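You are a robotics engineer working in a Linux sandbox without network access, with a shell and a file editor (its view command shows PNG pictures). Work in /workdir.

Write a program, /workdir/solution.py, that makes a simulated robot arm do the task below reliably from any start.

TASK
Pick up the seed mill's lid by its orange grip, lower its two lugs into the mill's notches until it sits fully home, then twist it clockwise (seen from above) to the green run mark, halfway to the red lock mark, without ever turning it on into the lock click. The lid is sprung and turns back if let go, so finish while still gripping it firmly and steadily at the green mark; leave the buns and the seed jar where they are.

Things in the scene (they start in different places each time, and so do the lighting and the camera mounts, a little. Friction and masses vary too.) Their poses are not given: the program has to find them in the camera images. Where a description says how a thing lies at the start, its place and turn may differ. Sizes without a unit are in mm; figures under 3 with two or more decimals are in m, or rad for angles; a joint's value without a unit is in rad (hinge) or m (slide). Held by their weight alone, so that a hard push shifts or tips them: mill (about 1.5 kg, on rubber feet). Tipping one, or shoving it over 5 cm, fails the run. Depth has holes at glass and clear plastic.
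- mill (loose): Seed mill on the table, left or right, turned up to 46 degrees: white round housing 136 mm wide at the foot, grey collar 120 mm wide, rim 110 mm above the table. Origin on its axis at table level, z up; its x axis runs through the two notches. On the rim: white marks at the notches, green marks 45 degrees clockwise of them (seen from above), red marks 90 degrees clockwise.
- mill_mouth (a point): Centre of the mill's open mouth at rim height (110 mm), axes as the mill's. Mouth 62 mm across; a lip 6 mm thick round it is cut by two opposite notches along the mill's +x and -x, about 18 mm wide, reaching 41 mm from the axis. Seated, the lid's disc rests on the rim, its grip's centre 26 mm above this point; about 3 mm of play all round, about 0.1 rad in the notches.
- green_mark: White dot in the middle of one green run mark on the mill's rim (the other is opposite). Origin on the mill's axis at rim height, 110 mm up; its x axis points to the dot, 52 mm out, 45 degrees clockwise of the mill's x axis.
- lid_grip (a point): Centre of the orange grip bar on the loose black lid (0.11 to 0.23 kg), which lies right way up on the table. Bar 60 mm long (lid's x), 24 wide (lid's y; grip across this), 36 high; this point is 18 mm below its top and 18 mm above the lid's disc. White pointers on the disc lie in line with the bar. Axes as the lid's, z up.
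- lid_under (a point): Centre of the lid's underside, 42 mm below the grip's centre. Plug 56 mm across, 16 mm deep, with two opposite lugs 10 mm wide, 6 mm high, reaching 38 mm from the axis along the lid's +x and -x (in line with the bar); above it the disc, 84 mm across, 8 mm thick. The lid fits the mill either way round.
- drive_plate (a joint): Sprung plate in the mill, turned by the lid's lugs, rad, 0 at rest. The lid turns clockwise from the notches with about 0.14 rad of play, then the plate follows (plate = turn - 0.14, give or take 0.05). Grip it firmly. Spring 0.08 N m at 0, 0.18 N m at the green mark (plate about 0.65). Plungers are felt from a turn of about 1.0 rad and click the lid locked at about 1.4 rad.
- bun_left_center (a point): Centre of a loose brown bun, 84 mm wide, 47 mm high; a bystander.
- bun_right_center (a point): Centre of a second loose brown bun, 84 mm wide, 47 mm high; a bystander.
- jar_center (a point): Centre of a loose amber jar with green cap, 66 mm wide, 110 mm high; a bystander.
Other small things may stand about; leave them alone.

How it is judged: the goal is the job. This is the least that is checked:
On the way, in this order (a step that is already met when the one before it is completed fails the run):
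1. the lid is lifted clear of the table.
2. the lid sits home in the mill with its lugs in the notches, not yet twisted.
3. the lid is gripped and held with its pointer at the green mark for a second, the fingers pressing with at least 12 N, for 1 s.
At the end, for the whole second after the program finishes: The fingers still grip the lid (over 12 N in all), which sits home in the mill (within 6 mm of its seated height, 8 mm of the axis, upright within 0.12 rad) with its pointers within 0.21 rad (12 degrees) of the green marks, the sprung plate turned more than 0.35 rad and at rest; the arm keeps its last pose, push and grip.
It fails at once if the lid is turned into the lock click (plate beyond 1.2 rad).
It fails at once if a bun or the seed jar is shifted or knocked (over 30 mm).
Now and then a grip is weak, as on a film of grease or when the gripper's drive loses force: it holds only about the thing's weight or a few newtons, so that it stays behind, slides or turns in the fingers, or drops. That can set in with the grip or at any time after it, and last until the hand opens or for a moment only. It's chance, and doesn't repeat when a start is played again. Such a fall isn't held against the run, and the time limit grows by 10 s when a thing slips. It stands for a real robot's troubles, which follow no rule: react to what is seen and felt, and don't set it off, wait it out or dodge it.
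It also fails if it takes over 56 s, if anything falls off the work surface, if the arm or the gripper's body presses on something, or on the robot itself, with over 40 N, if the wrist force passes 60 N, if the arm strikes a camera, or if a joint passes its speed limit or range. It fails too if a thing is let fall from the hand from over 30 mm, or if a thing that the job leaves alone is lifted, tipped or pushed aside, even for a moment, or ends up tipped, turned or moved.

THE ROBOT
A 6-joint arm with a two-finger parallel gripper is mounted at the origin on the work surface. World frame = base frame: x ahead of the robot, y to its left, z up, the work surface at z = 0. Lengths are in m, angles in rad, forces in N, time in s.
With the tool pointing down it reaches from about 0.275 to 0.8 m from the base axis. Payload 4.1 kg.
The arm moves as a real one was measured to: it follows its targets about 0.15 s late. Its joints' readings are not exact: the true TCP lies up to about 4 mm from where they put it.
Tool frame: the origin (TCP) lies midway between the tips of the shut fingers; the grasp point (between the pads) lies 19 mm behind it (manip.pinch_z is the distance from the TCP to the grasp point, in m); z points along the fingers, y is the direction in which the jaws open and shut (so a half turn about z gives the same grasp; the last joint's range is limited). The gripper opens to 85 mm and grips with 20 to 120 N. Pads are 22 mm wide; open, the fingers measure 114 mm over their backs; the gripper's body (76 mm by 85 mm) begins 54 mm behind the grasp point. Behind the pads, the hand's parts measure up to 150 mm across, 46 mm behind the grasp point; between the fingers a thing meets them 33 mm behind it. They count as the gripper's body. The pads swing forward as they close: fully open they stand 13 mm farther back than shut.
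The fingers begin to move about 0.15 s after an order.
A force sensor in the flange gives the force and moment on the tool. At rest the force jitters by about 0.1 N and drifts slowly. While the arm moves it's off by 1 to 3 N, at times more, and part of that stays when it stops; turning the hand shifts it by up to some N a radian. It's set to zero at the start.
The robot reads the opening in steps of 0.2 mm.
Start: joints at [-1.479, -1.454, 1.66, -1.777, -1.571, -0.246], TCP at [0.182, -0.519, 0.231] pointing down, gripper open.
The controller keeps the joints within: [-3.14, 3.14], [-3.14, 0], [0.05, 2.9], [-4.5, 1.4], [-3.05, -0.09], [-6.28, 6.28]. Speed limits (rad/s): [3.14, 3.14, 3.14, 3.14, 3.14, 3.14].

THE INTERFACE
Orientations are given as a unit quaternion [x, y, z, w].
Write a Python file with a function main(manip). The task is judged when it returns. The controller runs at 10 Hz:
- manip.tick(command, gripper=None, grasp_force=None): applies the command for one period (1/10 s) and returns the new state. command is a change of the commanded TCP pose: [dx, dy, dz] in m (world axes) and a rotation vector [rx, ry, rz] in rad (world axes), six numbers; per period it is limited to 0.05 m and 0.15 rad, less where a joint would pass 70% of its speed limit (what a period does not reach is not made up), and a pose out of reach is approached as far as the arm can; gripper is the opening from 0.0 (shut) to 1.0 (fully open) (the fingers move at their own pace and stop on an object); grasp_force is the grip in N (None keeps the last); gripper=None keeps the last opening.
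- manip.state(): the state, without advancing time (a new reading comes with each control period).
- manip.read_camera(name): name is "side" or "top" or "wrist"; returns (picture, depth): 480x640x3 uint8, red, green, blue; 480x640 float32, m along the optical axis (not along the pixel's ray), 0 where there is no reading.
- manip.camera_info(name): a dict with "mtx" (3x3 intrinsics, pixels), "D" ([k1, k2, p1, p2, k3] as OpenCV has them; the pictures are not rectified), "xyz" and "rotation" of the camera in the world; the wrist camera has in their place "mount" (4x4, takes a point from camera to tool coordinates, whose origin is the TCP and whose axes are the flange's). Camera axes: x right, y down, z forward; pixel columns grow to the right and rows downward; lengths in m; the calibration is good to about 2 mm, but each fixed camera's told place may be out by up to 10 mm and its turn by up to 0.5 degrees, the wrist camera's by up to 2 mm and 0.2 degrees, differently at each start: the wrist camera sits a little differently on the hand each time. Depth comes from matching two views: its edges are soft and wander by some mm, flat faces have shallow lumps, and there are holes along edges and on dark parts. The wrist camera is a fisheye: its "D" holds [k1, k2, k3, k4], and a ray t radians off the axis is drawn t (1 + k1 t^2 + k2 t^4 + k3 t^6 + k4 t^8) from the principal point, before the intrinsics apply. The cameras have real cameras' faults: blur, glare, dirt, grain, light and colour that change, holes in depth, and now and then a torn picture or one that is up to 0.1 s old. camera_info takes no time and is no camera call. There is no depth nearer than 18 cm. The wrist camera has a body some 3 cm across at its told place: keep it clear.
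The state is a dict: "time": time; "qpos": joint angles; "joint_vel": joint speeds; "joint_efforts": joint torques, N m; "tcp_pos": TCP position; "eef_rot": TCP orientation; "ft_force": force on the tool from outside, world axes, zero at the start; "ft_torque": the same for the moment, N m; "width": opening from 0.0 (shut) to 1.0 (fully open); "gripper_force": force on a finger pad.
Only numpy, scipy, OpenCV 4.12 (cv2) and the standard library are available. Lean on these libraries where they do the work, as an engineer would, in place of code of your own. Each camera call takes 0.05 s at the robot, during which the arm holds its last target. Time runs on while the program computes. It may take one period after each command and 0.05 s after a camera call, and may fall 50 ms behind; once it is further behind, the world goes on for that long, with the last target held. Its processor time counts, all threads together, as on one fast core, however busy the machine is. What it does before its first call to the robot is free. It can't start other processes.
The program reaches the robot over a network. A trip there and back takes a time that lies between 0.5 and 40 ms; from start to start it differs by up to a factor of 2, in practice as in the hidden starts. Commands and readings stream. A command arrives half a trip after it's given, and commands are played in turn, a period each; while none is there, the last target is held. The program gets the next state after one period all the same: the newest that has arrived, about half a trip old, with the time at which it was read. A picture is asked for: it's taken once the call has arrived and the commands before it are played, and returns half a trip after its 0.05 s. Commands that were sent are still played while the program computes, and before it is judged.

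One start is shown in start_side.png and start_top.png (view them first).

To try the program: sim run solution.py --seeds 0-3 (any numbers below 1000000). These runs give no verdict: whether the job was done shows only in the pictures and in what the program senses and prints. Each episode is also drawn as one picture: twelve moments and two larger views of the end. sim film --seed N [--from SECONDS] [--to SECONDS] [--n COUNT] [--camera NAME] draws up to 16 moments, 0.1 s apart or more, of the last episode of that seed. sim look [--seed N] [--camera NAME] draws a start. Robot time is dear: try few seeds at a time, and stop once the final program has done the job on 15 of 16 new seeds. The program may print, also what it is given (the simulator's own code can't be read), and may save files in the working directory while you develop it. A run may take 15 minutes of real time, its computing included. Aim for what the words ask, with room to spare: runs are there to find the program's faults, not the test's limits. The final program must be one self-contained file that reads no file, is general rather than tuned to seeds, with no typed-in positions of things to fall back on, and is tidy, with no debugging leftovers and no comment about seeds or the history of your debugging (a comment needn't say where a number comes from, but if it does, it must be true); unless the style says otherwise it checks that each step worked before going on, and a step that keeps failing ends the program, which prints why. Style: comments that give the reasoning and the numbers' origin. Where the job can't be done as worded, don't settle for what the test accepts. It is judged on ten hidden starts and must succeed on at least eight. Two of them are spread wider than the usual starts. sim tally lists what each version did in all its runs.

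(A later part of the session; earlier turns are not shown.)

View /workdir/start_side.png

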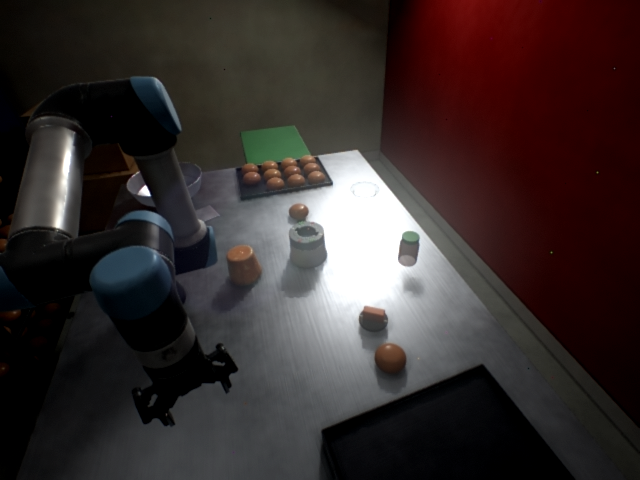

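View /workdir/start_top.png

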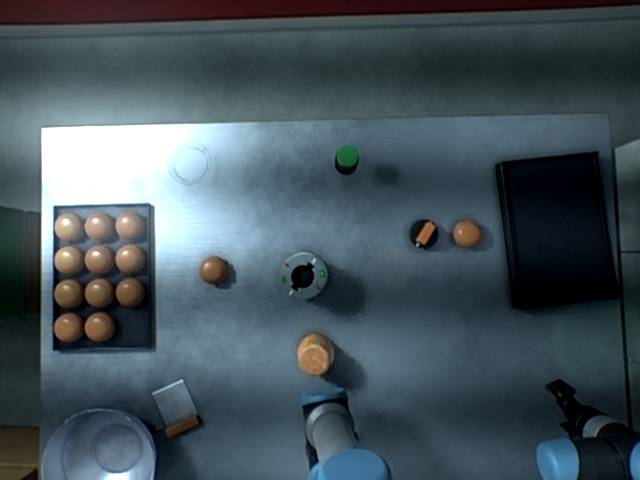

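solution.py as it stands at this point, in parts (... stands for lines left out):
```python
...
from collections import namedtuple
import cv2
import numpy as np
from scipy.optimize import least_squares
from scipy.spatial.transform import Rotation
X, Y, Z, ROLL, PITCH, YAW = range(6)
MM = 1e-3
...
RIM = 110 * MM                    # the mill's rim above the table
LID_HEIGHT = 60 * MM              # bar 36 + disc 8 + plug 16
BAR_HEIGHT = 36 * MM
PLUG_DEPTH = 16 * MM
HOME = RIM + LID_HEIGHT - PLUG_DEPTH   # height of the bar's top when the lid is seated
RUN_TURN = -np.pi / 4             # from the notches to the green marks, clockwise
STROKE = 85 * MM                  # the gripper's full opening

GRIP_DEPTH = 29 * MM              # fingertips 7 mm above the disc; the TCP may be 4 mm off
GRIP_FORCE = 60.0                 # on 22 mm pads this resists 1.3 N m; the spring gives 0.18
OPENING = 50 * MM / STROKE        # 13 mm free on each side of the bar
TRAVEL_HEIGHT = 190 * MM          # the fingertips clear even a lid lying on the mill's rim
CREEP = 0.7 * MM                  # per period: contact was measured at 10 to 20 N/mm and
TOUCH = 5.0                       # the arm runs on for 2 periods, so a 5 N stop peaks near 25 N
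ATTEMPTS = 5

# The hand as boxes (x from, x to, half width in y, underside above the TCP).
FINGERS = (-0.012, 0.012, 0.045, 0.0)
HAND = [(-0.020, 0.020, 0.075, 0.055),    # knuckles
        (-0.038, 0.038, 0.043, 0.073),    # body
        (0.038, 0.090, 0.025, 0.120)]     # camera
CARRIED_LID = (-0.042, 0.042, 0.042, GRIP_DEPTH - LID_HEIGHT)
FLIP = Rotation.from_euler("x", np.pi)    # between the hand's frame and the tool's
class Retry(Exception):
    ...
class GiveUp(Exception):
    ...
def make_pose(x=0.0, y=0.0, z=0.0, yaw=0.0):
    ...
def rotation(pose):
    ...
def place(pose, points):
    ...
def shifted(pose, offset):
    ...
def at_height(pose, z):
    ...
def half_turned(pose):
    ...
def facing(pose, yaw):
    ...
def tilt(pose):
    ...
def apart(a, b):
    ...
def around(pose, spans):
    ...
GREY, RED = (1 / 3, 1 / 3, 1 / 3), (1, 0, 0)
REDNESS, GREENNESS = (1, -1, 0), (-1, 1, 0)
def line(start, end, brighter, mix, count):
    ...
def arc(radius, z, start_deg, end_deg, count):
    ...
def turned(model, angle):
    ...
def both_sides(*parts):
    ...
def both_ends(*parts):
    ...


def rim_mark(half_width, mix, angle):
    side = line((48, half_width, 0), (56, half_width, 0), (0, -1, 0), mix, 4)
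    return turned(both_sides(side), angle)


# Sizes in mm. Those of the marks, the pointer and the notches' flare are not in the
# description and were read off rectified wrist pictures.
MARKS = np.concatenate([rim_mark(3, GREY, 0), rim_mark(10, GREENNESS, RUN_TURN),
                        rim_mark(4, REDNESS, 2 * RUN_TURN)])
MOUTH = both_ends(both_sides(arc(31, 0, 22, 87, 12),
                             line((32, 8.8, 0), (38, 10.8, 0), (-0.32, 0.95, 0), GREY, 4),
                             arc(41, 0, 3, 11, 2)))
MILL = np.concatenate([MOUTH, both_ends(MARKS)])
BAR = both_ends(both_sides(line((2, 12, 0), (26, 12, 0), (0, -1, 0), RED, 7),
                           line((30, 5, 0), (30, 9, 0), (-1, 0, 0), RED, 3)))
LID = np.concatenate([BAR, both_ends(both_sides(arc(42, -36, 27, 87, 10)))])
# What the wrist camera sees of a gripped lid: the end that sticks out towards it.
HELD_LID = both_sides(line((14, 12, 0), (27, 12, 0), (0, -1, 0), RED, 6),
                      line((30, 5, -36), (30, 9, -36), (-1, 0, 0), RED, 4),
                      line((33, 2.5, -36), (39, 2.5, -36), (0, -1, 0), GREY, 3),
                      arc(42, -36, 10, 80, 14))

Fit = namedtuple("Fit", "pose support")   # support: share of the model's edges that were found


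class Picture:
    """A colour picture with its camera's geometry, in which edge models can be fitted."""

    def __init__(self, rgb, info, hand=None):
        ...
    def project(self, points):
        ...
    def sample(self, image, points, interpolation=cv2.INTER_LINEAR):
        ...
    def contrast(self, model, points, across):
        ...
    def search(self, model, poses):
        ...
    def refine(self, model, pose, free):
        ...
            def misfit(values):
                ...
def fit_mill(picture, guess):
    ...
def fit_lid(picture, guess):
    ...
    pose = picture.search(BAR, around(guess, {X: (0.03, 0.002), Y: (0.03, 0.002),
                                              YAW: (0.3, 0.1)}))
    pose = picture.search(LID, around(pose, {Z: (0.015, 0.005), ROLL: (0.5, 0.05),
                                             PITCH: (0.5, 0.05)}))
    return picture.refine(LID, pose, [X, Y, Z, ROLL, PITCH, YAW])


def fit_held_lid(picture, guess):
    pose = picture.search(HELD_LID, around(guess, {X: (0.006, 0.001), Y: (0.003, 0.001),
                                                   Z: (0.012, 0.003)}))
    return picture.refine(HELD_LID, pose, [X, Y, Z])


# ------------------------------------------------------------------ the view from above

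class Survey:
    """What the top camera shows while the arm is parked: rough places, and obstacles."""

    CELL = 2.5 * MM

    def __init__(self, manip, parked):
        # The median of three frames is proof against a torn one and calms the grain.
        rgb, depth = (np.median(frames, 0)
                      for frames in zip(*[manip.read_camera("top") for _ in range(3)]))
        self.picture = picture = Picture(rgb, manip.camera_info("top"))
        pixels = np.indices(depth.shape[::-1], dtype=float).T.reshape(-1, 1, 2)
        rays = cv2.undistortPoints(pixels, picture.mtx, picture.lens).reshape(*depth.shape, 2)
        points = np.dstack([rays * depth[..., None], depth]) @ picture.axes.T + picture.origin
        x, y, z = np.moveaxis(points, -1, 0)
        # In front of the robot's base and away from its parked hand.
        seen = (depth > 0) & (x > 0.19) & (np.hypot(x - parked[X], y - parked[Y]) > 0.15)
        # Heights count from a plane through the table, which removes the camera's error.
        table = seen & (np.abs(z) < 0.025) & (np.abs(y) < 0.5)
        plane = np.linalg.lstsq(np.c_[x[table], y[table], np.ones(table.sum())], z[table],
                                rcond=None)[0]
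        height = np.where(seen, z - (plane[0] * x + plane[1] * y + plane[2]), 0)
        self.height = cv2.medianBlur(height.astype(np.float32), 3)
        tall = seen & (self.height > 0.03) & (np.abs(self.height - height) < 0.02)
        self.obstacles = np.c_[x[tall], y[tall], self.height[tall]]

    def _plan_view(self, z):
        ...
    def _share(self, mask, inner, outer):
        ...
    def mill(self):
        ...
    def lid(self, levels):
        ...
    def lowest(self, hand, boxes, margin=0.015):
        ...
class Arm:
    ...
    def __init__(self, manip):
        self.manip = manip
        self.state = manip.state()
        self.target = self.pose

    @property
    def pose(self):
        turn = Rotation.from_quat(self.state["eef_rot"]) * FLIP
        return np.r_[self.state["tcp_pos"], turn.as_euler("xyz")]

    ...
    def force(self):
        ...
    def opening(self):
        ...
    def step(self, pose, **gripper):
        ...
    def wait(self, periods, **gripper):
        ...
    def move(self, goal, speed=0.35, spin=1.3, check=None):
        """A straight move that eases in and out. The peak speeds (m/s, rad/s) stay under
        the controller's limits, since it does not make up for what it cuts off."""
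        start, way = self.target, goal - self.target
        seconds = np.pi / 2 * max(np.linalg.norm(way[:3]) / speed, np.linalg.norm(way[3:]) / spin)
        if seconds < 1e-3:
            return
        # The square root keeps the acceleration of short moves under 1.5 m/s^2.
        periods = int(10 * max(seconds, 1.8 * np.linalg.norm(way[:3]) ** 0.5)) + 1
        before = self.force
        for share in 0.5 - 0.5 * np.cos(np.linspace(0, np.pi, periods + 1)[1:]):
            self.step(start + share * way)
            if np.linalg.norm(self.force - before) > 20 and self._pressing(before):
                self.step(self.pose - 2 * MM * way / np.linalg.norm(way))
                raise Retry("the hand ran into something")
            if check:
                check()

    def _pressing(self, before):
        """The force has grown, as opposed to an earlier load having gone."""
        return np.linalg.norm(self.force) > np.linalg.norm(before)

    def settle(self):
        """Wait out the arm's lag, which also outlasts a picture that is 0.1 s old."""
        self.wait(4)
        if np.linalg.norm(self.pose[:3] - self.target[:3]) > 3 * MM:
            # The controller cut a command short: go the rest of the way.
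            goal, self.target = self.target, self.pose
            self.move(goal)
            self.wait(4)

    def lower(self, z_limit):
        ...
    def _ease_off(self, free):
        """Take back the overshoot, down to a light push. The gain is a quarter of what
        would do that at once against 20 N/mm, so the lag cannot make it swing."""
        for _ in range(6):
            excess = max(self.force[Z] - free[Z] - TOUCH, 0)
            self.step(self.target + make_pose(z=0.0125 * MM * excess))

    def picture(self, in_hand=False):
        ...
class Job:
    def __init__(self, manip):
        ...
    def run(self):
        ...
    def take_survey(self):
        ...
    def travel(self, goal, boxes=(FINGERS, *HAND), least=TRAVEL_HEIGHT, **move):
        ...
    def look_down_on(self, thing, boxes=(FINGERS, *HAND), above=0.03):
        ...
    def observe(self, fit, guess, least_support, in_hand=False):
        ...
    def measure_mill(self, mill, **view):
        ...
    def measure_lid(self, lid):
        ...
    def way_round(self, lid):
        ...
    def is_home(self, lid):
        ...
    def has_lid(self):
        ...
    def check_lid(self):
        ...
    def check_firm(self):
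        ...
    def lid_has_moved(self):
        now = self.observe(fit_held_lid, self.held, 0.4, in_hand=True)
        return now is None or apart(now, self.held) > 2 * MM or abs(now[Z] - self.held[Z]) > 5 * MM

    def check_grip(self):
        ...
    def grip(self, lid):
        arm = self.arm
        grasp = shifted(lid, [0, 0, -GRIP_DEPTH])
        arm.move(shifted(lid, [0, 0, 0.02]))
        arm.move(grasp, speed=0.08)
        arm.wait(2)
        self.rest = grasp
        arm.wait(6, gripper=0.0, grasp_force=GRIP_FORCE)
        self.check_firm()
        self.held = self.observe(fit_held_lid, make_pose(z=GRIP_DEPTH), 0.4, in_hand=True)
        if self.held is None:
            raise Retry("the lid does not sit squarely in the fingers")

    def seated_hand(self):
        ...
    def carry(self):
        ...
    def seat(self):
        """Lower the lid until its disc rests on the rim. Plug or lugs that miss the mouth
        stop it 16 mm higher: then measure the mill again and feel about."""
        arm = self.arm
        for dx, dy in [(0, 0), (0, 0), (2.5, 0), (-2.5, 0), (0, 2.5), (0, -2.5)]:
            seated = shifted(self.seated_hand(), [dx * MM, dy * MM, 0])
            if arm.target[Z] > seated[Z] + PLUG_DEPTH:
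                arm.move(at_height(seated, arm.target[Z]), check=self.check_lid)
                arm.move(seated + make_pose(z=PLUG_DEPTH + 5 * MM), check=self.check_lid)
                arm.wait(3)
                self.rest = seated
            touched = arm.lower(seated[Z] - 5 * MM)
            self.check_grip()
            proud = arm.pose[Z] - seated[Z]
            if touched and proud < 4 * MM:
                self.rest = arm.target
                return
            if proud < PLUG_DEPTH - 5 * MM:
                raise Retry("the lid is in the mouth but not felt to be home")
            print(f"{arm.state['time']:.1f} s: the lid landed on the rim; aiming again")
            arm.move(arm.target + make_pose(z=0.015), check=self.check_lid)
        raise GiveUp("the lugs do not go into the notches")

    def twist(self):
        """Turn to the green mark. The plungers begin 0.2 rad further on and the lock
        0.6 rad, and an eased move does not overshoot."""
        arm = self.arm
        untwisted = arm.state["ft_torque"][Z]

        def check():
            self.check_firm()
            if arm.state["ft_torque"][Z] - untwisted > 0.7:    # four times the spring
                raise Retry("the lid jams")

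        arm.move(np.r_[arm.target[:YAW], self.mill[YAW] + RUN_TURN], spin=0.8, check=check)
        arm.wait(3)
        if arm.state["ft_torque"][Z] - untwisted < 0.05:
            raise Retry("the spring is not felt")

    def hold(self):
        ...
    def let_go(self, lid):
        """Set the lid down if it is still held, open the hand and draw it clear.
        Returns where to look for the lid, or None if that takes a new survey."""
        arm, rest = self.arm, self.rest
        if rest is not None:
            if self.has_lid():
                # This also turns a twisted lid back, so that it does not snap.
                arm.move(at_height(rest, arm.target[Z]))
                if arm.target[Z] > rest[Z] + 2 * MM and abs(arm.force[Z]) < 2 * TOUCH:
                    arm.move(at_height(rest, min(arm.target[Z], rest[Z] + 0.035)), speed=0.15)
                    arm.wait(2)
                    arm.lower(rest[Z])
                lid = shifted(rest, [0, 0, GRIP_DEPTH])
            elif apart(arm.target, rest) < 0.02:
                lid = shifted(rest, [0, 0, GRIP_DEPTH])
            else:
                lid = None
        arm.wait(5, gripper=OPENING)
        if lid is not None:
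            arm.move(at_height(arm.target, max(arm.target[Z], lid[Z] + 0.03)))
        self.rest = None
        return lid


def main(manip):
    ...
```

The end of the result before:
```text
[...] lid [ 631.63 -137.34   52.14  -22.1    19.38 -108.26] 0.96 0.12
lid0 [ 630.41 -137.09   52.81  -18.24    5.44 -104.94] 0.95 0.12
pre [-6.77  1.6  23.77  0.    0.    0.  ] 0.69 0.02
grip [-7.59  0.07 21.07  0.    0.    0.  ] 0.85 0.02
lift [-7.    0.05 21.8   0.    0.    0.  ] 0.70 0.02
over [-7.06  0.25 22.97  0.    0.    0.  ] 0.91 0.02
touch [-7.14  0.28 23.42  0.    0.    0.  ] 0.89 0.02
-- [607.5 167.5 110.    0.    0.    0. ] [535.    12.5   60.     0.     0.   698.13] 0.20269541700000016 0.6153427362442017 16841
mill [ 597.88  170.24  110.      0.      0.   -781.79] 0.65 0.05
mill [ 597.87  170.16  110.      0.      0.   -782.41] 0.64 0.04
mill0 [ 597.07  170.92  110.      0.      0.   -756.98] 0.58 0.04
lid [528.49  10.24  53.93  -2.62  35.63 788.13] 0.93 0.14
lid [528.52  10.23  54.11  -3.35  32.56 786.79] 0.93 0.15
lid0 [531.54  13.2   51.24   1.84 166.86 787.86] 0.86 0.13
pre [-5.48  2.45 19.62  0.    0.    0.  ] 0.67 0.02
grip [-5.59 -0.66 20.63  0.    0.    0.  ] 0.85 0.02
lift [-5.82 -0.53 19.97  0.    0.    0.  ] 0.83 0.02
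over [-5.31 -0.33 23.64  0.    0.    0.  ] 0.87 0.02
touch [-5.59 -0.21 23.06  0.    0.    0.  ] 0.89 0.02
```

```bash
cd /workdir; cat > t2.py <<'E'
import solution as S, pickle,glob,time,numpy as np,cv2
from solution import *
np.set_printoptions(precision=2,suppress=True,linewidth=200)
def hp(s): return np.r_[s['tcp_pos'],(Rotation.from_quat(s['eef_rot'])*FLIP).as_euler('xyz')]
def offs(p,model,pose):
    pts,n=place(pose,model[:,0]),rotation(pose).apply(model[:,1]); s=np.arange(-3,3,.1)*MM
    c=p.contrast(model,pts+s[:,None,None]*n,.8*MM*n); o=s[c.argmax(0)]*1e3; return np.median(o[c.max(0)>8]) if (c.max(0)>8).any() else np.nan
ims=[]
for f in sorted(glob.glob('d/a_*')):
    LOG,FR,M,L=pickle.load(open(f,'rb'))
    class Mp:
        def read_camera(s,c): return FR[0][3],FR[0][4]
        def camera_info(s,c): return FR[0][2]
    sv=Survey(Mp(),hp(FR[0][5])); m=sv.mill(); l=sv.lid([.06])
    im=np.zeros((500,700),'u1'); o=sv.obstacles; o=o[(o[:,0]<1)&(abs(o[:,1])<.69)]; o=o[o[:,2].argsort()]
    im[499-(o[:,0]*500).astype(int),(350-o[:,1]*500).astype(int)]=np.clip(o[:,2]/.4*255,0,255); ims.append(cv2.applyColorMap(im,cv2.COLORMAP_TURBO))
    x=[x for x in FR if x[0]=='mill'][0]; p=Picture(x[3],x[2],hp(x[5])); r=fit_mill(p,m).pose
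    print('mill z',p.refine(MILL,r,[0,1,2,5]).pose[2], p.refine(both_ends(MARKS),r,[0,1,5]).pose*1e3-r*1e3,'mouth',offs(p,both_ends(both_sides(arc(31,0,22,87,12))),r),'notch',offs(p,both_ends(both_sides(arc(41,0,3,11,4))),r))
    d=x[4]; u=p.project(place(r,arc(50,0,0,360,40)[:,0])).round().astype(int); dd=d[u[:,1],u[:,0]]; ex=((place(r,arc(50,0,0,360,40)[:,0])-p.origin)@p.axes)[:,2]; print('depth-exp',np.median((dd-ex)[dd>0])*1e3 if (dd>0).any() else None)
    x=[x for x in FR if x[0]=='lid'][0]; p=Picture(x[3],x[2],hp(x[5])); r=fit_lid(p,facing(l,hp(x[5])[5])).pose
    r=p.refine(LID,make_pose(*r[:2],.06,r[5]),[0,1,5]).pose
    print(r*1e3,'side',offs(p,both_ends(both_sides(line((2, 12, 0), (26, 12, 0), (0, -1, 0), RED, 7))),r),'ends',[offs(p,turned(both_sides(line((30, 5, 0), (30, 9, 0), (-1, 0, 0), RED, 3)),a),r) for a in (0,np.pi)],'disc',[round(offs(p,arc(42,-36,a,a+40,10),r),1) for a in (20,70,120,200,250,300)])
cv2.imwrite('m.png',np.hstack(ims))
E
python3 t2.py
```

View /workdir/m.png

```text
mill z 0.10671467375280759 [-0.09  0.3   0.    0.    0.   -0.53] mouth -0.6499999999999979 notch 0.20000000000000284
depth-exp 0.610021643224018
[ 592.4   224.95   60.      0.      0.   1447.55] side 0.8500000000000033 ends [np.float64(-0.14999999999999747), np.float64(2.8500000000000054)] disc [np.float64(-0.1), nan, np.float64(-0.2), np.float64(-1.8), np.float64(-2.1), np.float64(-1.8)]
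mill z 0.10675985069009186 [ 0.45 -0.42  0.    0.    0.   -0.54] mouth -0.5999999999999979 notch -0.749999999999998
depth-exp 2.014148883729833
[ 631.61 -137.22   60.      0.      0.   -137.34] side 0.6500000000000032 ends [np.float64(-0.04999999999999738), np.float64(2.8500000000000054)] disc [np.float64(-1.7), np.float64(-3.0), np.float64(-2.6), np.float64(-0.8), np.float64(-0.2), np.float64(-0.2)]
mill z 0.10103047031191084 [ -6.77   1.19   0.     0.     0.   135.1 ] mouth -1.749999999999999 notch -1.6499999999999988
depth-exp 2.0864857624994655
[528.78  10.17  60.     0.     0.   782.97] side -0.1999999999999975 ends [np.float64(0.20000000000000284), nan] disc [np.float64(-2.6), np.float64(-1.4), np.float64(-0.4), np.float64(-0.5), np.float64(-1.2), np.float64(-1.4)]
```

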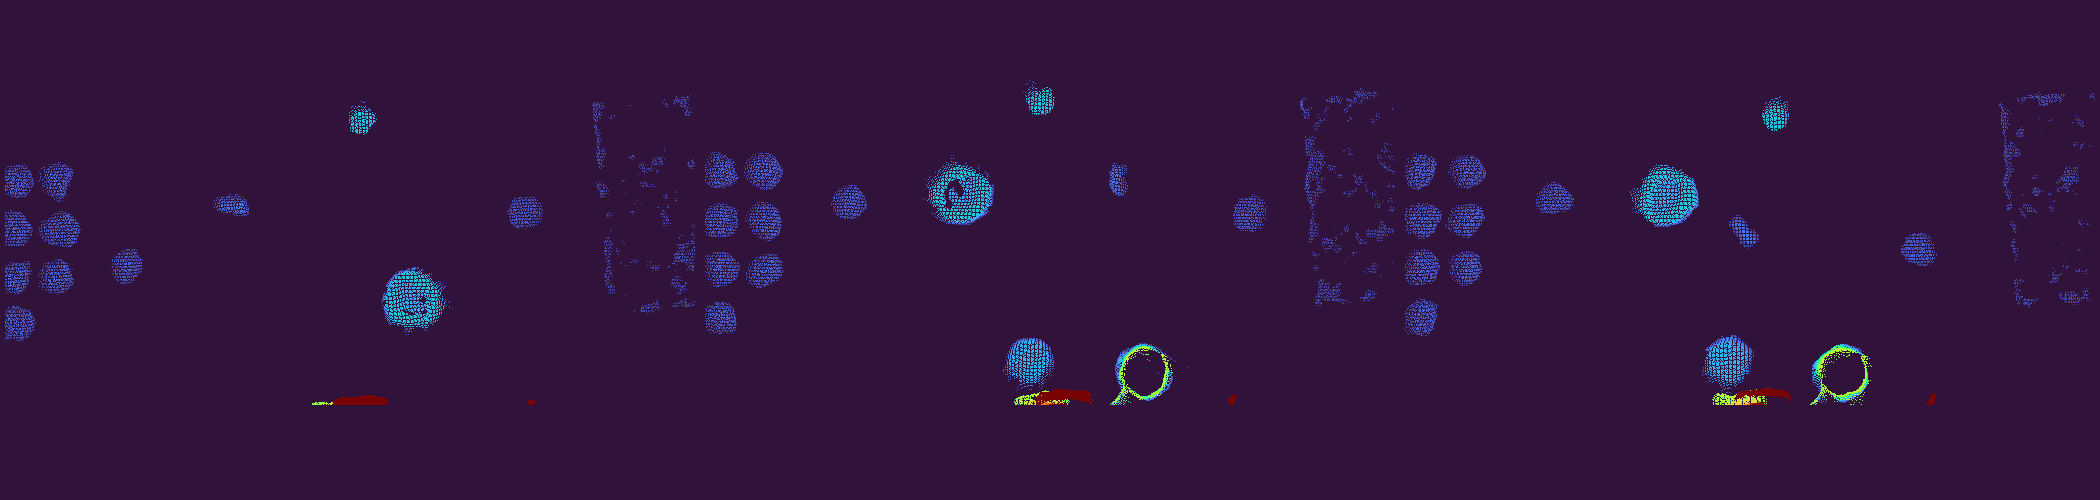

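```bash
cd /workdir; python3 - <<'E'
s=open('solution.py').read()
s=s.replace("""# Sizes in mm. Those of the marks, the pointer and the notches' flare are not in the
# description and were read off rectified wrist pictures.""","""# Sizes in mm, as measured in rectified wrist pictures: blur and rounded corners put the
# edges up to 1.3 mm inside the description's figures.""")
s=s.replace("arc(31, 0, 22","arc(30.5, 0, 22").replace("arc(41, 0, 3","arc(40.5, 0, 3").replace("arc(42, -36","arc(40.7, -36")
s=s.replace("line((2, 12, 0), (26, 12, 0)","line((2, 11.5, 0), (26, 11.5, 0)").replace("line((14, 12, 0), (27, 12, 0)","line((14, 11.5, 0), (27, 11.5, 0)")
s=s.replace("line((30, 5, 0), (30, 9, 0)","line((29.5, 5, 0), (29.5, 9, 0)")
s=s.replace("""        # In front of the robot's base and away from its parked hand.
        seen = (depth > 0) & (x > 0.19) & (np.hypot(x - parked[X], y - parked[Y]) > 0.15)""","""        # Leave out the robot: its shoulder, its raised links and its parked hand.
        seen = ((depth > 0) & (x > 0.23) & (z < 0.35)
                & (np.hypot(x - parked[X], y - parked[Y]) > 0.15))""")
open('solution.py','w').write(s)
E
cat > wrap.py <<'E'

import pickle,time as _t
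np.set_printoptions(precision=1,suppress=True,linewidth=200)
_main=main; _L=[]; _F=[]; _O=[]; _C={}
class _M:
    def __init__(s,m): s.m=m
    def __getattr__(s,k): return getattr(s.m,k)
    def tick(s,c,**k):
        if 'inject' in globals(): k=inject(s,k)
        r=s.m.tick(c,**k); _L.append(dict(r,phase=_C.get('ph'))); return r
    def read_camera(s,n):
        r=s.m.read_camera(n); _F.append((_C.get('ph'),n,s.m.camera_info(n),r[0],r[1] if n=='top' else None,s.m.state())); return r
def _ph(name):
    f=getattr(Job,name)
    def g(self,*a,**k):
        _C['ph']=name; _C['job']=self; _C['t0']=self.arm.state['time']; r=f(self,*a,**k)
        s=self.arm.state
        print('  %-12s %.1f'%(name,s['time']), r*1e3 if isinstance(r,np.ndarray) else '', ('held %s'%(self.held*1e3)[:3]) if name=='grip' else '', 'z=%.1f F%s Tz %.2f w%.1f g%.0f'%(s['tcp_pos'][2]*1e3,s['ft_force'],s['ft_torque'][2],s['width']*85,s['gripper_force']) if name in('seat','twist','hold','grip') else '')
        return r
    setattr(Job,name,g)
for _n in 'take_survey measure_mill measure_lid grip carry seat twist hold let_go'.split(): _ph(_n)
def _fw(name):
    f=globals()[name]
    def g(p,guess):
        r=f(p,guess); _O.append((name,len(_F)-1,guess,r.pose,r.support)); return r
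    globals()[name]=g
for _n in 'fit_mill fit_lid fit_held_lid'.split(): _fw(_n)
def main(m):
    try: _main(_M(m))
    finally:
        print('  sup',' '.join('%s%.2f'%(o[0][4],o[4]) for o in _O))
        print('  held',[tuple(round(float(v)*1e3,1) for v in o[3][:3]) for o in _O if o[0]=='fit_held_lid'][::2])
        fn='d/r_%d.pkl'%int(_t.time()*1000); print('  ',fn)
        pickle.dump((_L,_F,_O),open(fn,'wb'))
E
cat solution.py wrap.py > dev.py; sim run dev.py --seeds 0-3
```

```text
seed 0: ran (25.92 s, 0.46 s of it while the program computed)
  peaks (forces smoothed over 0.04 s; joint_speed as a share of its limit): {'wrist_N': 12.85, 'joint_speed': 0.54}
  printed:
      take_survey  0.1   
      measure_mill 6.6 [ 598.3  169.6  110.     0.     0.  -767.4]  
      measure_lid  10.1 [528.5  10.1  60.    0.    0.  783.6]  
      grip         12.7  held [ 0.1 -0.9 31.3] z=31.2 F[-6.4 -6.8  3.1] Tz 0.09 w23.0 g60
      carry        16.4   
      seat         20.9   z=125.4 F[-4.7 -0.6  9.3] Tz -0.01 w23.0 g61
      twist        22.9   z=125.5 F[ 1.5 -1.9  8.3] Tz 0.52 w23.0 g61
    Holding the lid at 61 N; after the twist its pointer was not seen against the green mark
      hold         24.6   z=125.6 F[ 1.6 -2.3  8.5] Tz 0.53 w23.0 g61
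      sup m0.65 m0.68 m0.66 m0.65 l0.99 l0.99 h0.94 h0.98 h0.96 h0.98 h0.76 h0.80 h0.70 h0.74 h0.91 h0.91 h0.91 h0.91
      held [(0.1, -0.9, 31.3), (0.0, -0.9, 31.0), (0.8, -0.9, 35.2), (0.4, -0.9, 34.1), (0.4, -0.9, 32.7), (0.4, -0.9, 32.8)]
       d/r_1799217895612.pkl
seed 1: ran (58.88 s, 1.62 s of it while the program computed)
  peaks (forces smoothed over 0.04 s; joint_speed as a share of its limit): {'wrist_N': 13.38, 'joint_speed': 0.42}
  printed:
      take_survey  0.1   
      measure_mill 4.8 [ 403.9 -136.9  110.     0.     0.   720.3]  
      measure_lid  8.3 [ 593.   225.1   60.     0.     0.  1441.2]  
      grip         11.0  held [-2.6  0.4 23.3] z=31.2 F[-2.6  7.1  3. ] Tz 0.09 w23.0 g60
    11.6 s: the lid has slipped in the fingers; starting over from the grip
      let_go       16.6 [ 593.   225.1   60.     0.     0.  1441.2]  
      measure_lid  18.8 [ 592.6  224.8   60.     0.     0.  1438.7]  
      grip         21.5  held [-2.2  0.4 23.2] z=31.2 F[-2.7  7.4  2.8] Tz 0.10 w23.0 g60
    22.1 s: the lid has slipped in the fingers; starting over from the grip
      let_go       27.1 [ 592.6  224.8   60.     0.     0.  1438.7]  
      measure_lid  29.2 [ 592.2  225.    60.     0.     0.  1436.5]  
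      grip         31.9  held [-2.1  0.4 23.3] z=31.2 F[-2.7  7.3  2.5] Tz 0.10 w23.0 g60
    32.5 s: the lid has slipped in the fingers; starting over from the grip
      let_go       37.5 [ 592.2  225.    60.     0.     0.  1436.5]  
      measure_lid  39.6 [ 591.9  225.1   60.     0.     0.  1434.6]  
      grip         42.3  held [-2.3  0.4 23.3] z=31.2 F[-2.8  6.8  2.6] Tz 0.09 w23.0 g60
    42.9 s: the lid has slipped in the fingers; starting over from the grip
      let_go       47.1 [ 591.9  225.1   60.     0.     0.  1434.6]  
      measure_lid  49.2 [ 591.7  225.4   60.     0.     0.  1422. ]  
      grip         51.9  held [-2.4  0.4 23.3] z=31.2 F[-2.5  7.1  2.5] Tz 0.09 w23.0 g60
    52.6 s: the lid has slipped in the fingers; starting over from the grip
      let_go       57.6 [ 591.7  225.4   60.     0.     0.  1422. ]  
    Stopped: 5 attempts failed
      sup m0.99 m0.99 m0.98 m0.98 l0.90 l0.91 h0.63 h0.61 h0.65 h0.67 l0.91 l0.93 h0.65 h0.59 h0.65 h0.61 l0.91 l0.91 h0.63 h0.61 h0.65 h0.65 l0.94 l0.90 h0.65 h0.67 h0.67 h0.67 l0.95 l0.91 h0.57 h0.61 h0.63 h0.67
      held [(-2.6, 0.4, 23.3), (0.8, 1.1, 34.6), (-2.2, 0.4, 23.1), (1.3, 1.1, 33.3), (-2.2, 0.4, 22.9), (1.3, 1.1, 34.2), (-2.4, 0.4, 23.3), (1.1, 1.1, 34.0), (-2.5, 0.4, 23.2), (0.9, 1.2, 34.1)]
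       d/r_1799217926525.pkl
seed 2: ran (25.47 s, 0.47 s of it while the program computed)
  peaks (forces smoothed over 0.04 s; joint_speed as a share of its limit): {'wrist_N': 13.44, 'joint_speed': 0.43}
  printed:
      take_survey  0.1   
      measure_mill 6.7 [ 600.9  180.4  110.     0.     0.  -653.4]  
      measure_lid  9.9 [ 631.8 -137.7   60.     0.     0.  -102.5]  
      grip         12.6  held [ 0.8 -0.4 30.2] z=31.2 F[-0.1  1.   2.1] Tz -0.01 w23.0 g61
      carry        15.9   
      seat         20.4   z=125.5 F[-2.3  0.4  9.2] Tz -0.06 w23.0 g62
      twist        22.4   z=125.7 F[ 1.  -1.5  8.3] Tz 0.55 w23.0 g62
    Holding the lid at 62 N; after the twist its pointer was -0.4 deg from the green mark
      hold         24.2   z=125.7 F[ 0.9 -1.5  8.5] Tz 0.55 w23.0 g62
      sup m0.97 m0.98 m0.98 m0.97 l0.99 l0.97 h0.89 h0.93 h0.85 h0.85 h0.89 h0.83 h0.83 h0.80 h0.69 h0.57 h0.59 h0.63
      held [(0.8, -0.3, 30.0), (0.9, -0.3, 29.8), (1.2, -0.3, 30.6), (0.9, -0.3, 30.4), (0.7, -0.3, 29.7), (0.5, -0.4, 29.9)]
       d/r_1799217895301.pkl
seed 3: ran (27.19 s, 0.81 s of it while the program computed)
  peaks (forces smoothed over 0.04 s; joint_speed as a share of its limit): {'wrist_N': 18.87, 'joint_speed': 0.24}
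  printed:
      take_survey  0.1   
      measure_mill 3.6 [ 528.9 -112.9  110.     0.     0.   132.9]  
      measure_lid  6.1 [509.7 123.4  60.    0.    0.  686.9]  
      grip         8.8  held [ 0.5 -0.4 31. ] z=31.2 F[-1.4 -0.3  2.8] Tz -0.02 w23.0 g59
      carry        11.7   
    16.1 s: the lid has slipped in the fingers; starting over from the grip
      let_go       17.2 [ 528.8 -112.5  154.     0.     0.   132.9]  
      measure_lid  18.5 [ 528.7 -111.8  154.     0.     0.   113.5]  
      grip         21.2  held [ 0.2 -0.1 30.4] z=125.2 F[-0.9 -0.2  2.6] Tz 0.00 w23.0 g60
      seat         22.1   z=125.1 F[-2.3  0.3 12.3] Tz 0.01 w23.0 g62
      twist        24.1   z=125.1 F[-3.  -3.5 11.5] Tz 0.49 w23.0 g61
    Holding the lid at 61 N; after the twist its pointer was -0.7 deg from the green mark
      hold         25.9   z=125.1 F[-3.1 -3.4 11.2] Tz 0.50 w23.0 g61
      sup m0.98 m0.98 l1.00 l0.99 h0.78 h0.93 h0.80 h0.76 h0.72 h0.67 h0.63 h0.70 l0.96 l0.95 h0.70 h0.69 h0.70 h0.70 h0.78 h0.72 h0.76 h0.80
      held [(0.5, -0.4, 30.8), (0.5, -0.4, 31.2), (0.4, 0.2, 24.8), (0.9, 0.1, 25.8), (0.2, -0.1, 30.7), (1.4, -0.1, 27.4), (1.6, -0.1, 28.8), (1.2, -0.1, 31.4)]
       d/r_1799217899781.pkl
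seed 0 drawn, picture: /workdir/pics/film_10_0.png
seed 1 drawn, picture: /workdir/pics/film_10_1.png
seed 2 drawn, picture: /workdir/pics/film_10_2.png
seed 3 drawn, picture: /workdir/pics/film_10_3.png
4 run
```

```bash
cd /workdir; cat > t3.py <<'E'
import pickle,glob,sys
from solution import *
rows=[]
for f in sys.argv[1:]:
    L,F,O=pickle.load(open(f,'rb')); row=[]
    for o in [o for o in O if o[0]=='fit_held_lid'][::2][:5]:
        x=F[o[1]]; p=Picture(x[3],x[2],make_pose()); k=4
        im=cv2.resize((255*(x[3][215:315,268:368,::-1]/255.)**.7).astype('u1'),None,fx=k,fy=k,interpolation=cv2.INTER_CUBIC)
        for u in p.project(place(o[3],HELD_LID[:,0])): cv2.circle(im,tuple(((u-[268,215]+.5)*k).astype(int)),1,(0,255,0),-1)
        cv2.putText(im,'%s %s'%(x[0],np.round(o[3][:3]*1e3,1)),(5,15),0,.5,(0,255,255)); row.append(im)
    rows.append(np.hstack(row+[row[0]*0]*(5-len(row))))
cv2.imwrite('m.png',np.vstack(rows))
E
python3 t3.py d/r_*
```

View /workdir/m.png

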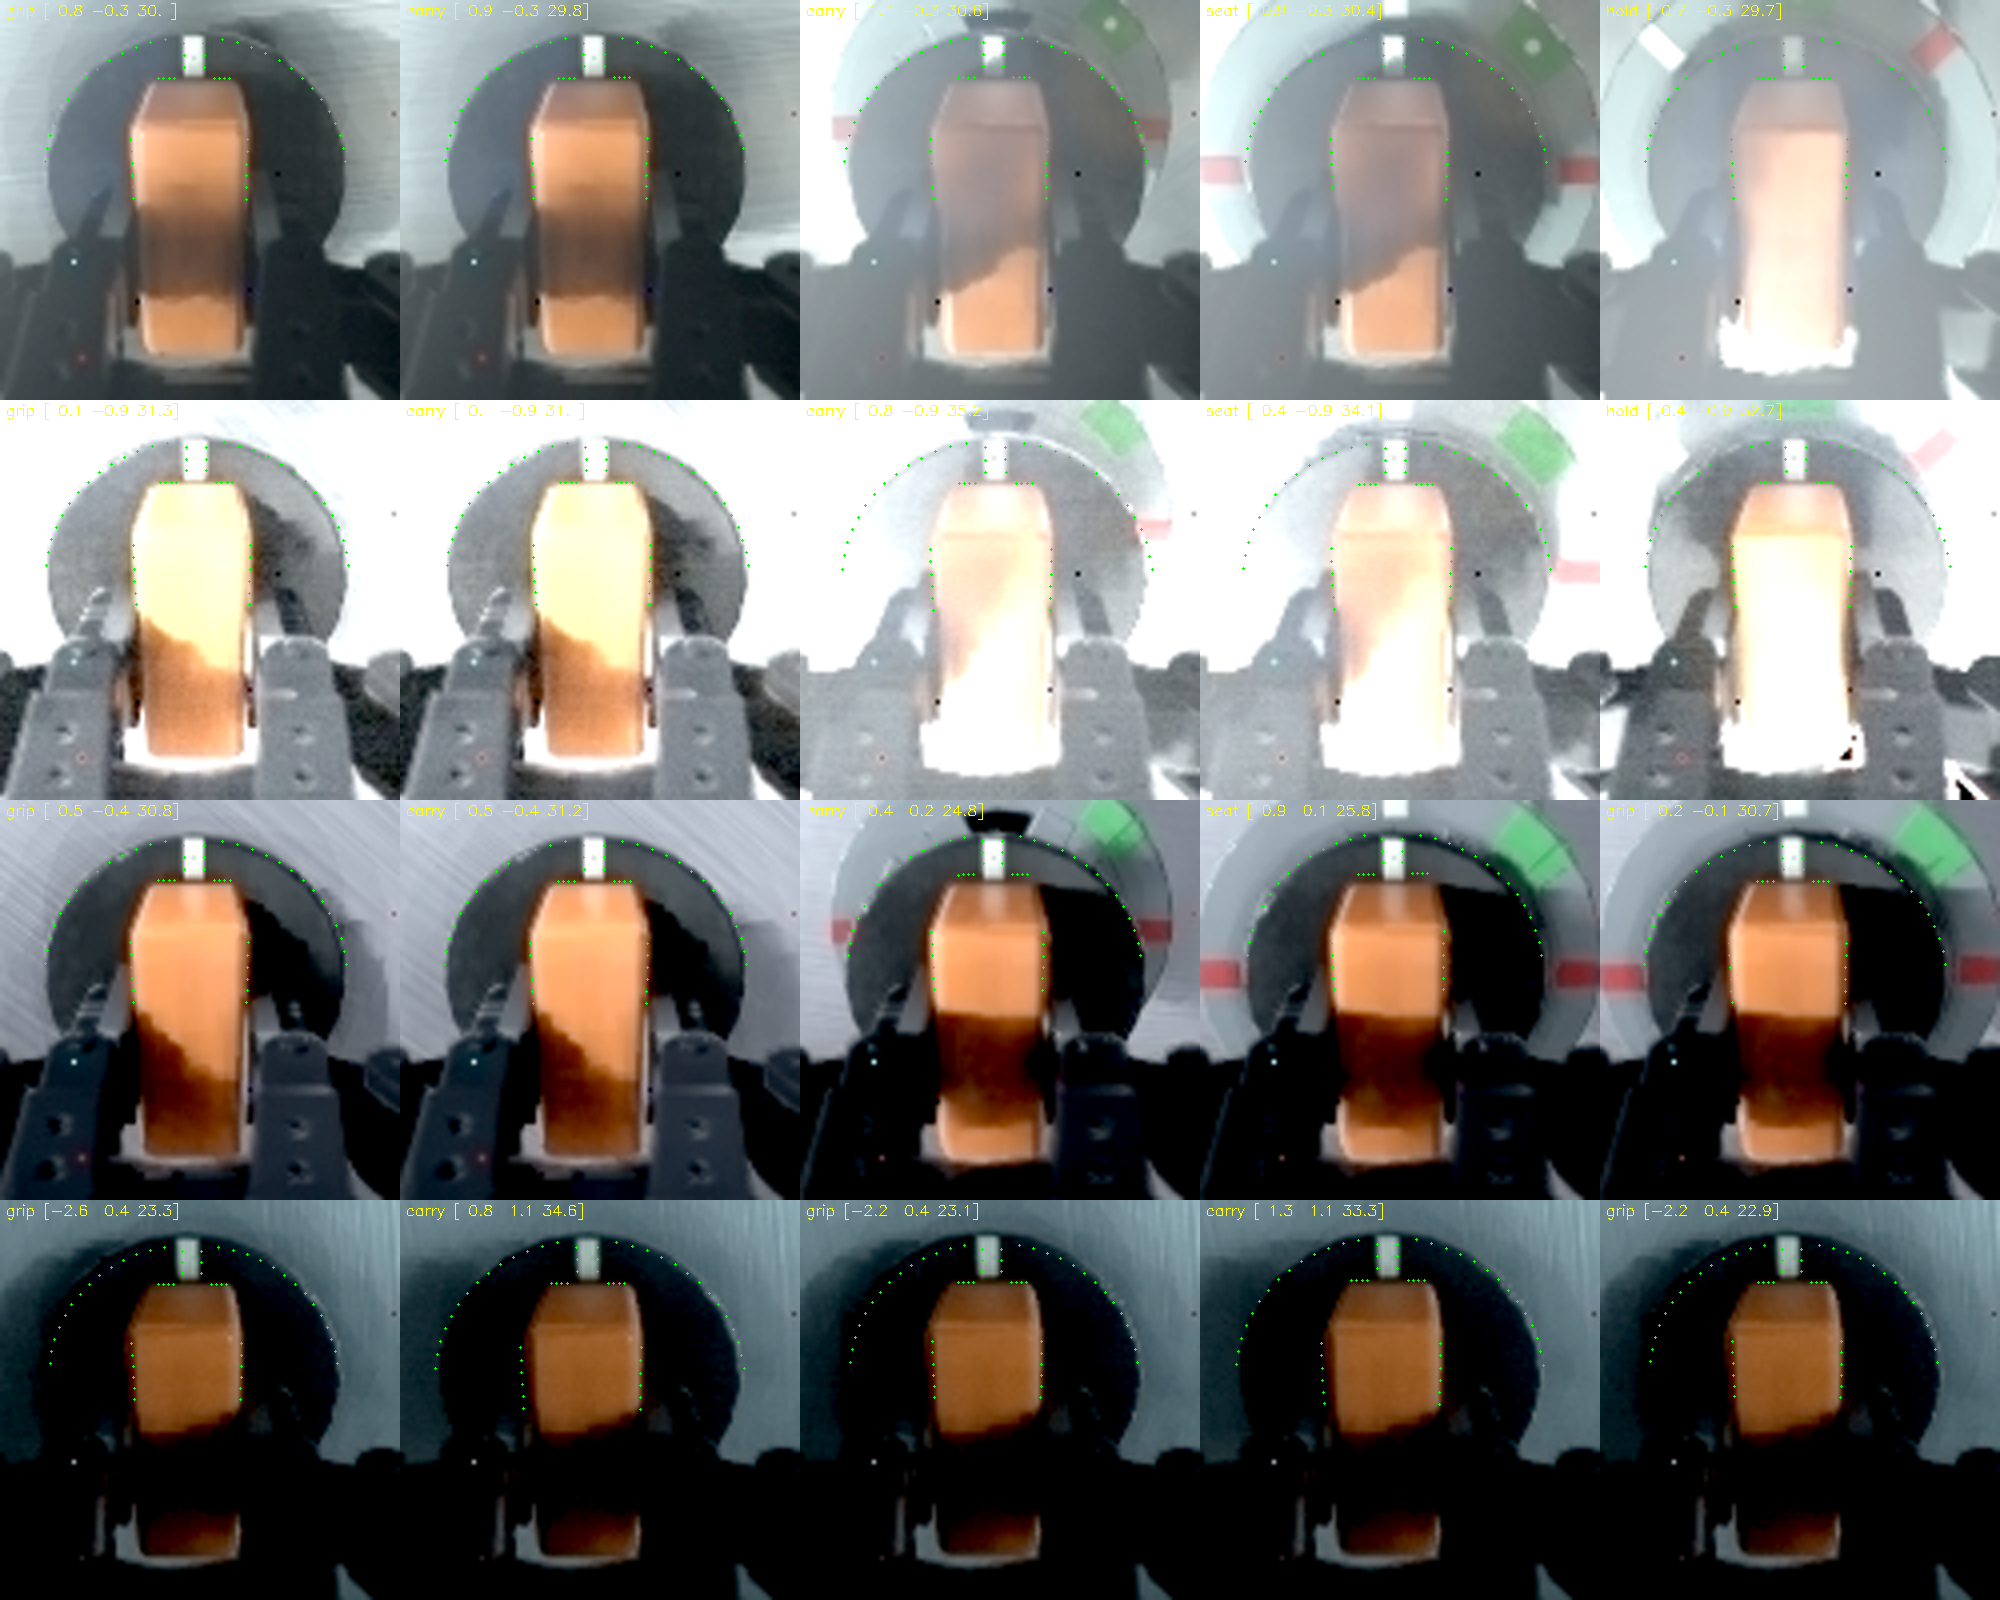

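```bash
cd /workdir; python3 - <<'E'
s=open('solution.py').read()
def rep(a,b):
    global s
    assert s.count(a)==1,a
    s=s.replace(a,b)
i=s.index("# What the wrist camera sees of a gripped"); j=s.index("Fit = namedtuple")
s=s[:i]+"""# Of a gripped lid, the near pointer and the bar's foot: both have the black disc behind
# them, whereas the disc's own edge gets lost in shadows on whatever lies below.
HELD_LID = both_sides(line((30, 4, -36), (30, 9, -36), (-1, 0, 0), RED, 6),
                      line((32.5, 2.5, -36), (38.5, 2.5, -36), (0, -1, 0), GREY, 6))

"""+s[j:]
i=s.index("def fit_held_lid"); j=s.index("# ------------------------------------------------------------------ the view")
s=s[:i]+'''def fit_held_lid(picture, guess):
    """The height is left as it is: one picture tells it too poorly. The camera looks at
    the pointer aslant, so a lid that slides down seems to move forward by a quarter as much."""
    pose = picture.search(HELD_LID, around(guess, {X: (0.005, 0.001), Y: (0.004, 0.001)}))
    return picture.refine(HELD_LID, pose, [X, Y])


'''+s[j:]
rep("""        now = self.observe(fit_held_lid, self.held, 0.4, in_hand=True)
        return now is None or apart(now, self.held) > 2 * MM or abs(now[Z] - self.held[Z]) > 5 * MM
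""","""        \"\"\"1.3 mm in the picture is a slide of 5 mm; changing light alone makes 0.5 mm.\"\"\"
        now = self.observe(fit_held_lid, self.held, 0.6, in_hand=True)
        return now is None or apart(now, self.held) > 1.3 * MM
""")
rep("make_pose(z=GRIP_DEPTH), 0.4,","make_pose(z=GRIP_DEPTH), 0.6,")
rep("""        before = self.force
""","""        # Turning the hand was seen to shift the force reading by up to 10 N.
        limit = max(22, np.linalg.norm(self.force) + 12)
""")
rep("np.linalg.norm(self.force - before) > 20 and self._pressing(before)","np.linalg.norm(self.force) > limit")
i=s.index("    def _pressing"); j=s.index("    def settle")
s=s[:i]+s[j:]
rep("""        self.target = self.pose

    @property
    def pose(self):
        turn = Rotation.from_quat(self.state["eef_rot"]) * FLIP
        return np.r_[self.state["tcp_pos"], turn.as_euler("xyz")]
""","""        self.target = make_pose()
        self.target = self.pose

    @property
    def pose(self):
        \"\"\"Where the hand is, with its yaw counted in the same turn as the target's.\"\"\"
        roll, pitch, yaw = (Rotation.from_quat(self.state["eef_rot"]) * FLIP).as_euler("xyz")
        return np.r_[self.state["tcp_pos"], roll, pitch, np.unwrap([self.target[YAW], yaw])[1]]
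""")
rep("excess = max(self.force[Z] - free[Z] - TOUCH, 0)","excess = max(self.force[Z] - free[Z] - PUSH, 0)")
rep("for _ in range(6):\n            excess","for _ in range(8):\n            excess")
rep("0.0125 * MM * excess","0.015 * MM * excess")
rep("""The gain is a quarter of what
        would do""","""The gain is under a third of what
        would do""")
rep("ATTEMPTS = 5\n","PUSH = 2.0                        # keeps the lid down; more only adds friction to the twist\nATTEMPTS = 5\n")
i=s.index("        for dx, dy in [(0, 0), (0, 0)"); j=s.index("    def twist")
s=s[:i]+'''        for landing, (dx, dy) in enumerate([(0, 0), (0, 0), (2, 0), (-2, 0), (0, 2), (0, -2)]):
            if landing == 1:
                self.mill = self.measure_mill(self.mill, boxes=(CARRIED_LID, *HAND))
            seated = shifted(self.seated_hand(), [dx * MM, dy * MM, 0])
            if arm.target[Z] > seated[Z] + PLUG_DEPTH:
                arm.move(at_height(seated, arm.target[Z]), check=self.check_lid)
                arm.move(seated + make_pose(z=PLUG_DEPTH + 5 * MM), check=self.check_lid)
                arm.wait(3)
            touched = arm.lower(seated[Z] - 5 * MM)
            self.rest = arm.target
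            self.check_grip()
            proud = arm.pose[Z] - seated[Z]
            if touched and proud < 4 * MM:
                return
            if proud < PLUG_DEPTH - 5 * MM:
                raise Retry("the lid is in the mouth but not felt to be home")
            print(f"{arm.state['time']:.1f} s: the lid landed on the rim; aiming again")
            arm.move(arm.target + make_pose(z=0.02), check=self.check_lid)
        raise GiveUp("the lugs do not go into the notches")

'''+s[j:]
rep(" and abs(arm.force[Z]) < 2 * TOUCH:",":")
rep('raise Retry("the spring is not felt")','raise Retry("nothing resists the twist")')
open('solution.py','w').write(s)
E
cat > t4.py <<'E'
import pickle,glob,sys
from solution import *
np.set_printoptions(precision=2,suppress=True,linewidth=200)
for f in sorted(glob.glob('d/r_*')):
    L,F,O=pickle.load(open(f,'rb')); out=[]
    for o in [o for o in O if o[0]=='fit_held_lid']:
        x=F[o[1]]; r=fit_held_lid(Picture(x[3],x[2],make_pose()),make_pose(z=GRIP_DEPTH)); out.append([*r.pose[:2]*1e3,r.support])
    print(f);print(np.array(out).T)
E
python3 t4.py
```

```text
d/r_1799217895301.pkl
[[-0.29 -0.32 -0.27 -0.27 -0.25 -0.24 -0.23 -0.25 -0.17 -0.15 -0.2  -0.21]
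 [-0.03 -0.04 -0.01 -0.01 -0.07 -0.03 -0.12 -0.14 -0.05 -0.01 -0.03 -0.  ]
 [ 1.    1.    1.    1.    1.    1.    1.    1.    1.    1.    1.    1.  ]]
d/r_1799217895612.pkl
[[-0.64 -0.65 -0.63 -0.64 -1.17 -1.23 -1.15 -1.15 -1.2  -1.23 -1.25 -1.16]
 [-0.48 -0.49 -0.48 -0.45 -0.57 -0.5  -0.64 -0.62 -0.45 -0.51 -0.54 -0.49]
 [ 1.    1.    0.96  1.    1.    1.    1.    1.    1.    1.    1.    1.  ]]
d/r_1799217899781.pkl
[[-1.11 -1.1  -1.1  -1.05 -1.25 -1.24 -1.2  -1.15 -0.7  -0.78 -0.76 -0.82 -0.82 -0.79 -0.73 -0.84]
 [-0.03 -0.05 -0.15 -0.1   0.    0.   -0.02 -0.02  0.12  0.13  0.26  0.27  0.17  0.21  0.13  0.16]
 [ 1.    1.    1.    1.    1.    1.    1.    1.    1.    1.    1.    1.    1.    1.    1.    1.  ]]
d/r_1799217926525.pkl
[[-1.23 -1.22 -1.21 -1.2  -0.7  -0.74 -0.63 -0.66 -0.65 -0.81 -0.72 -0.7  -0.94 -0.99 -0.95 -0.93 -1.06 -1.   -0.89 -0.98]
 [ 1.2   1.22  1.19  1.12  1.13  1.15  1.12  1.12  1.1   1.16  1.1   1.11  1.06  1.03  1.03  1.    1.33  1.29  1.26  1.25]
 [ 1.    1.    1.    1.    1.    1.    1.    1.    1.    1.    1.    1.    1.    1.    1.    1.    1.    1.    1.    1.  ]]
```

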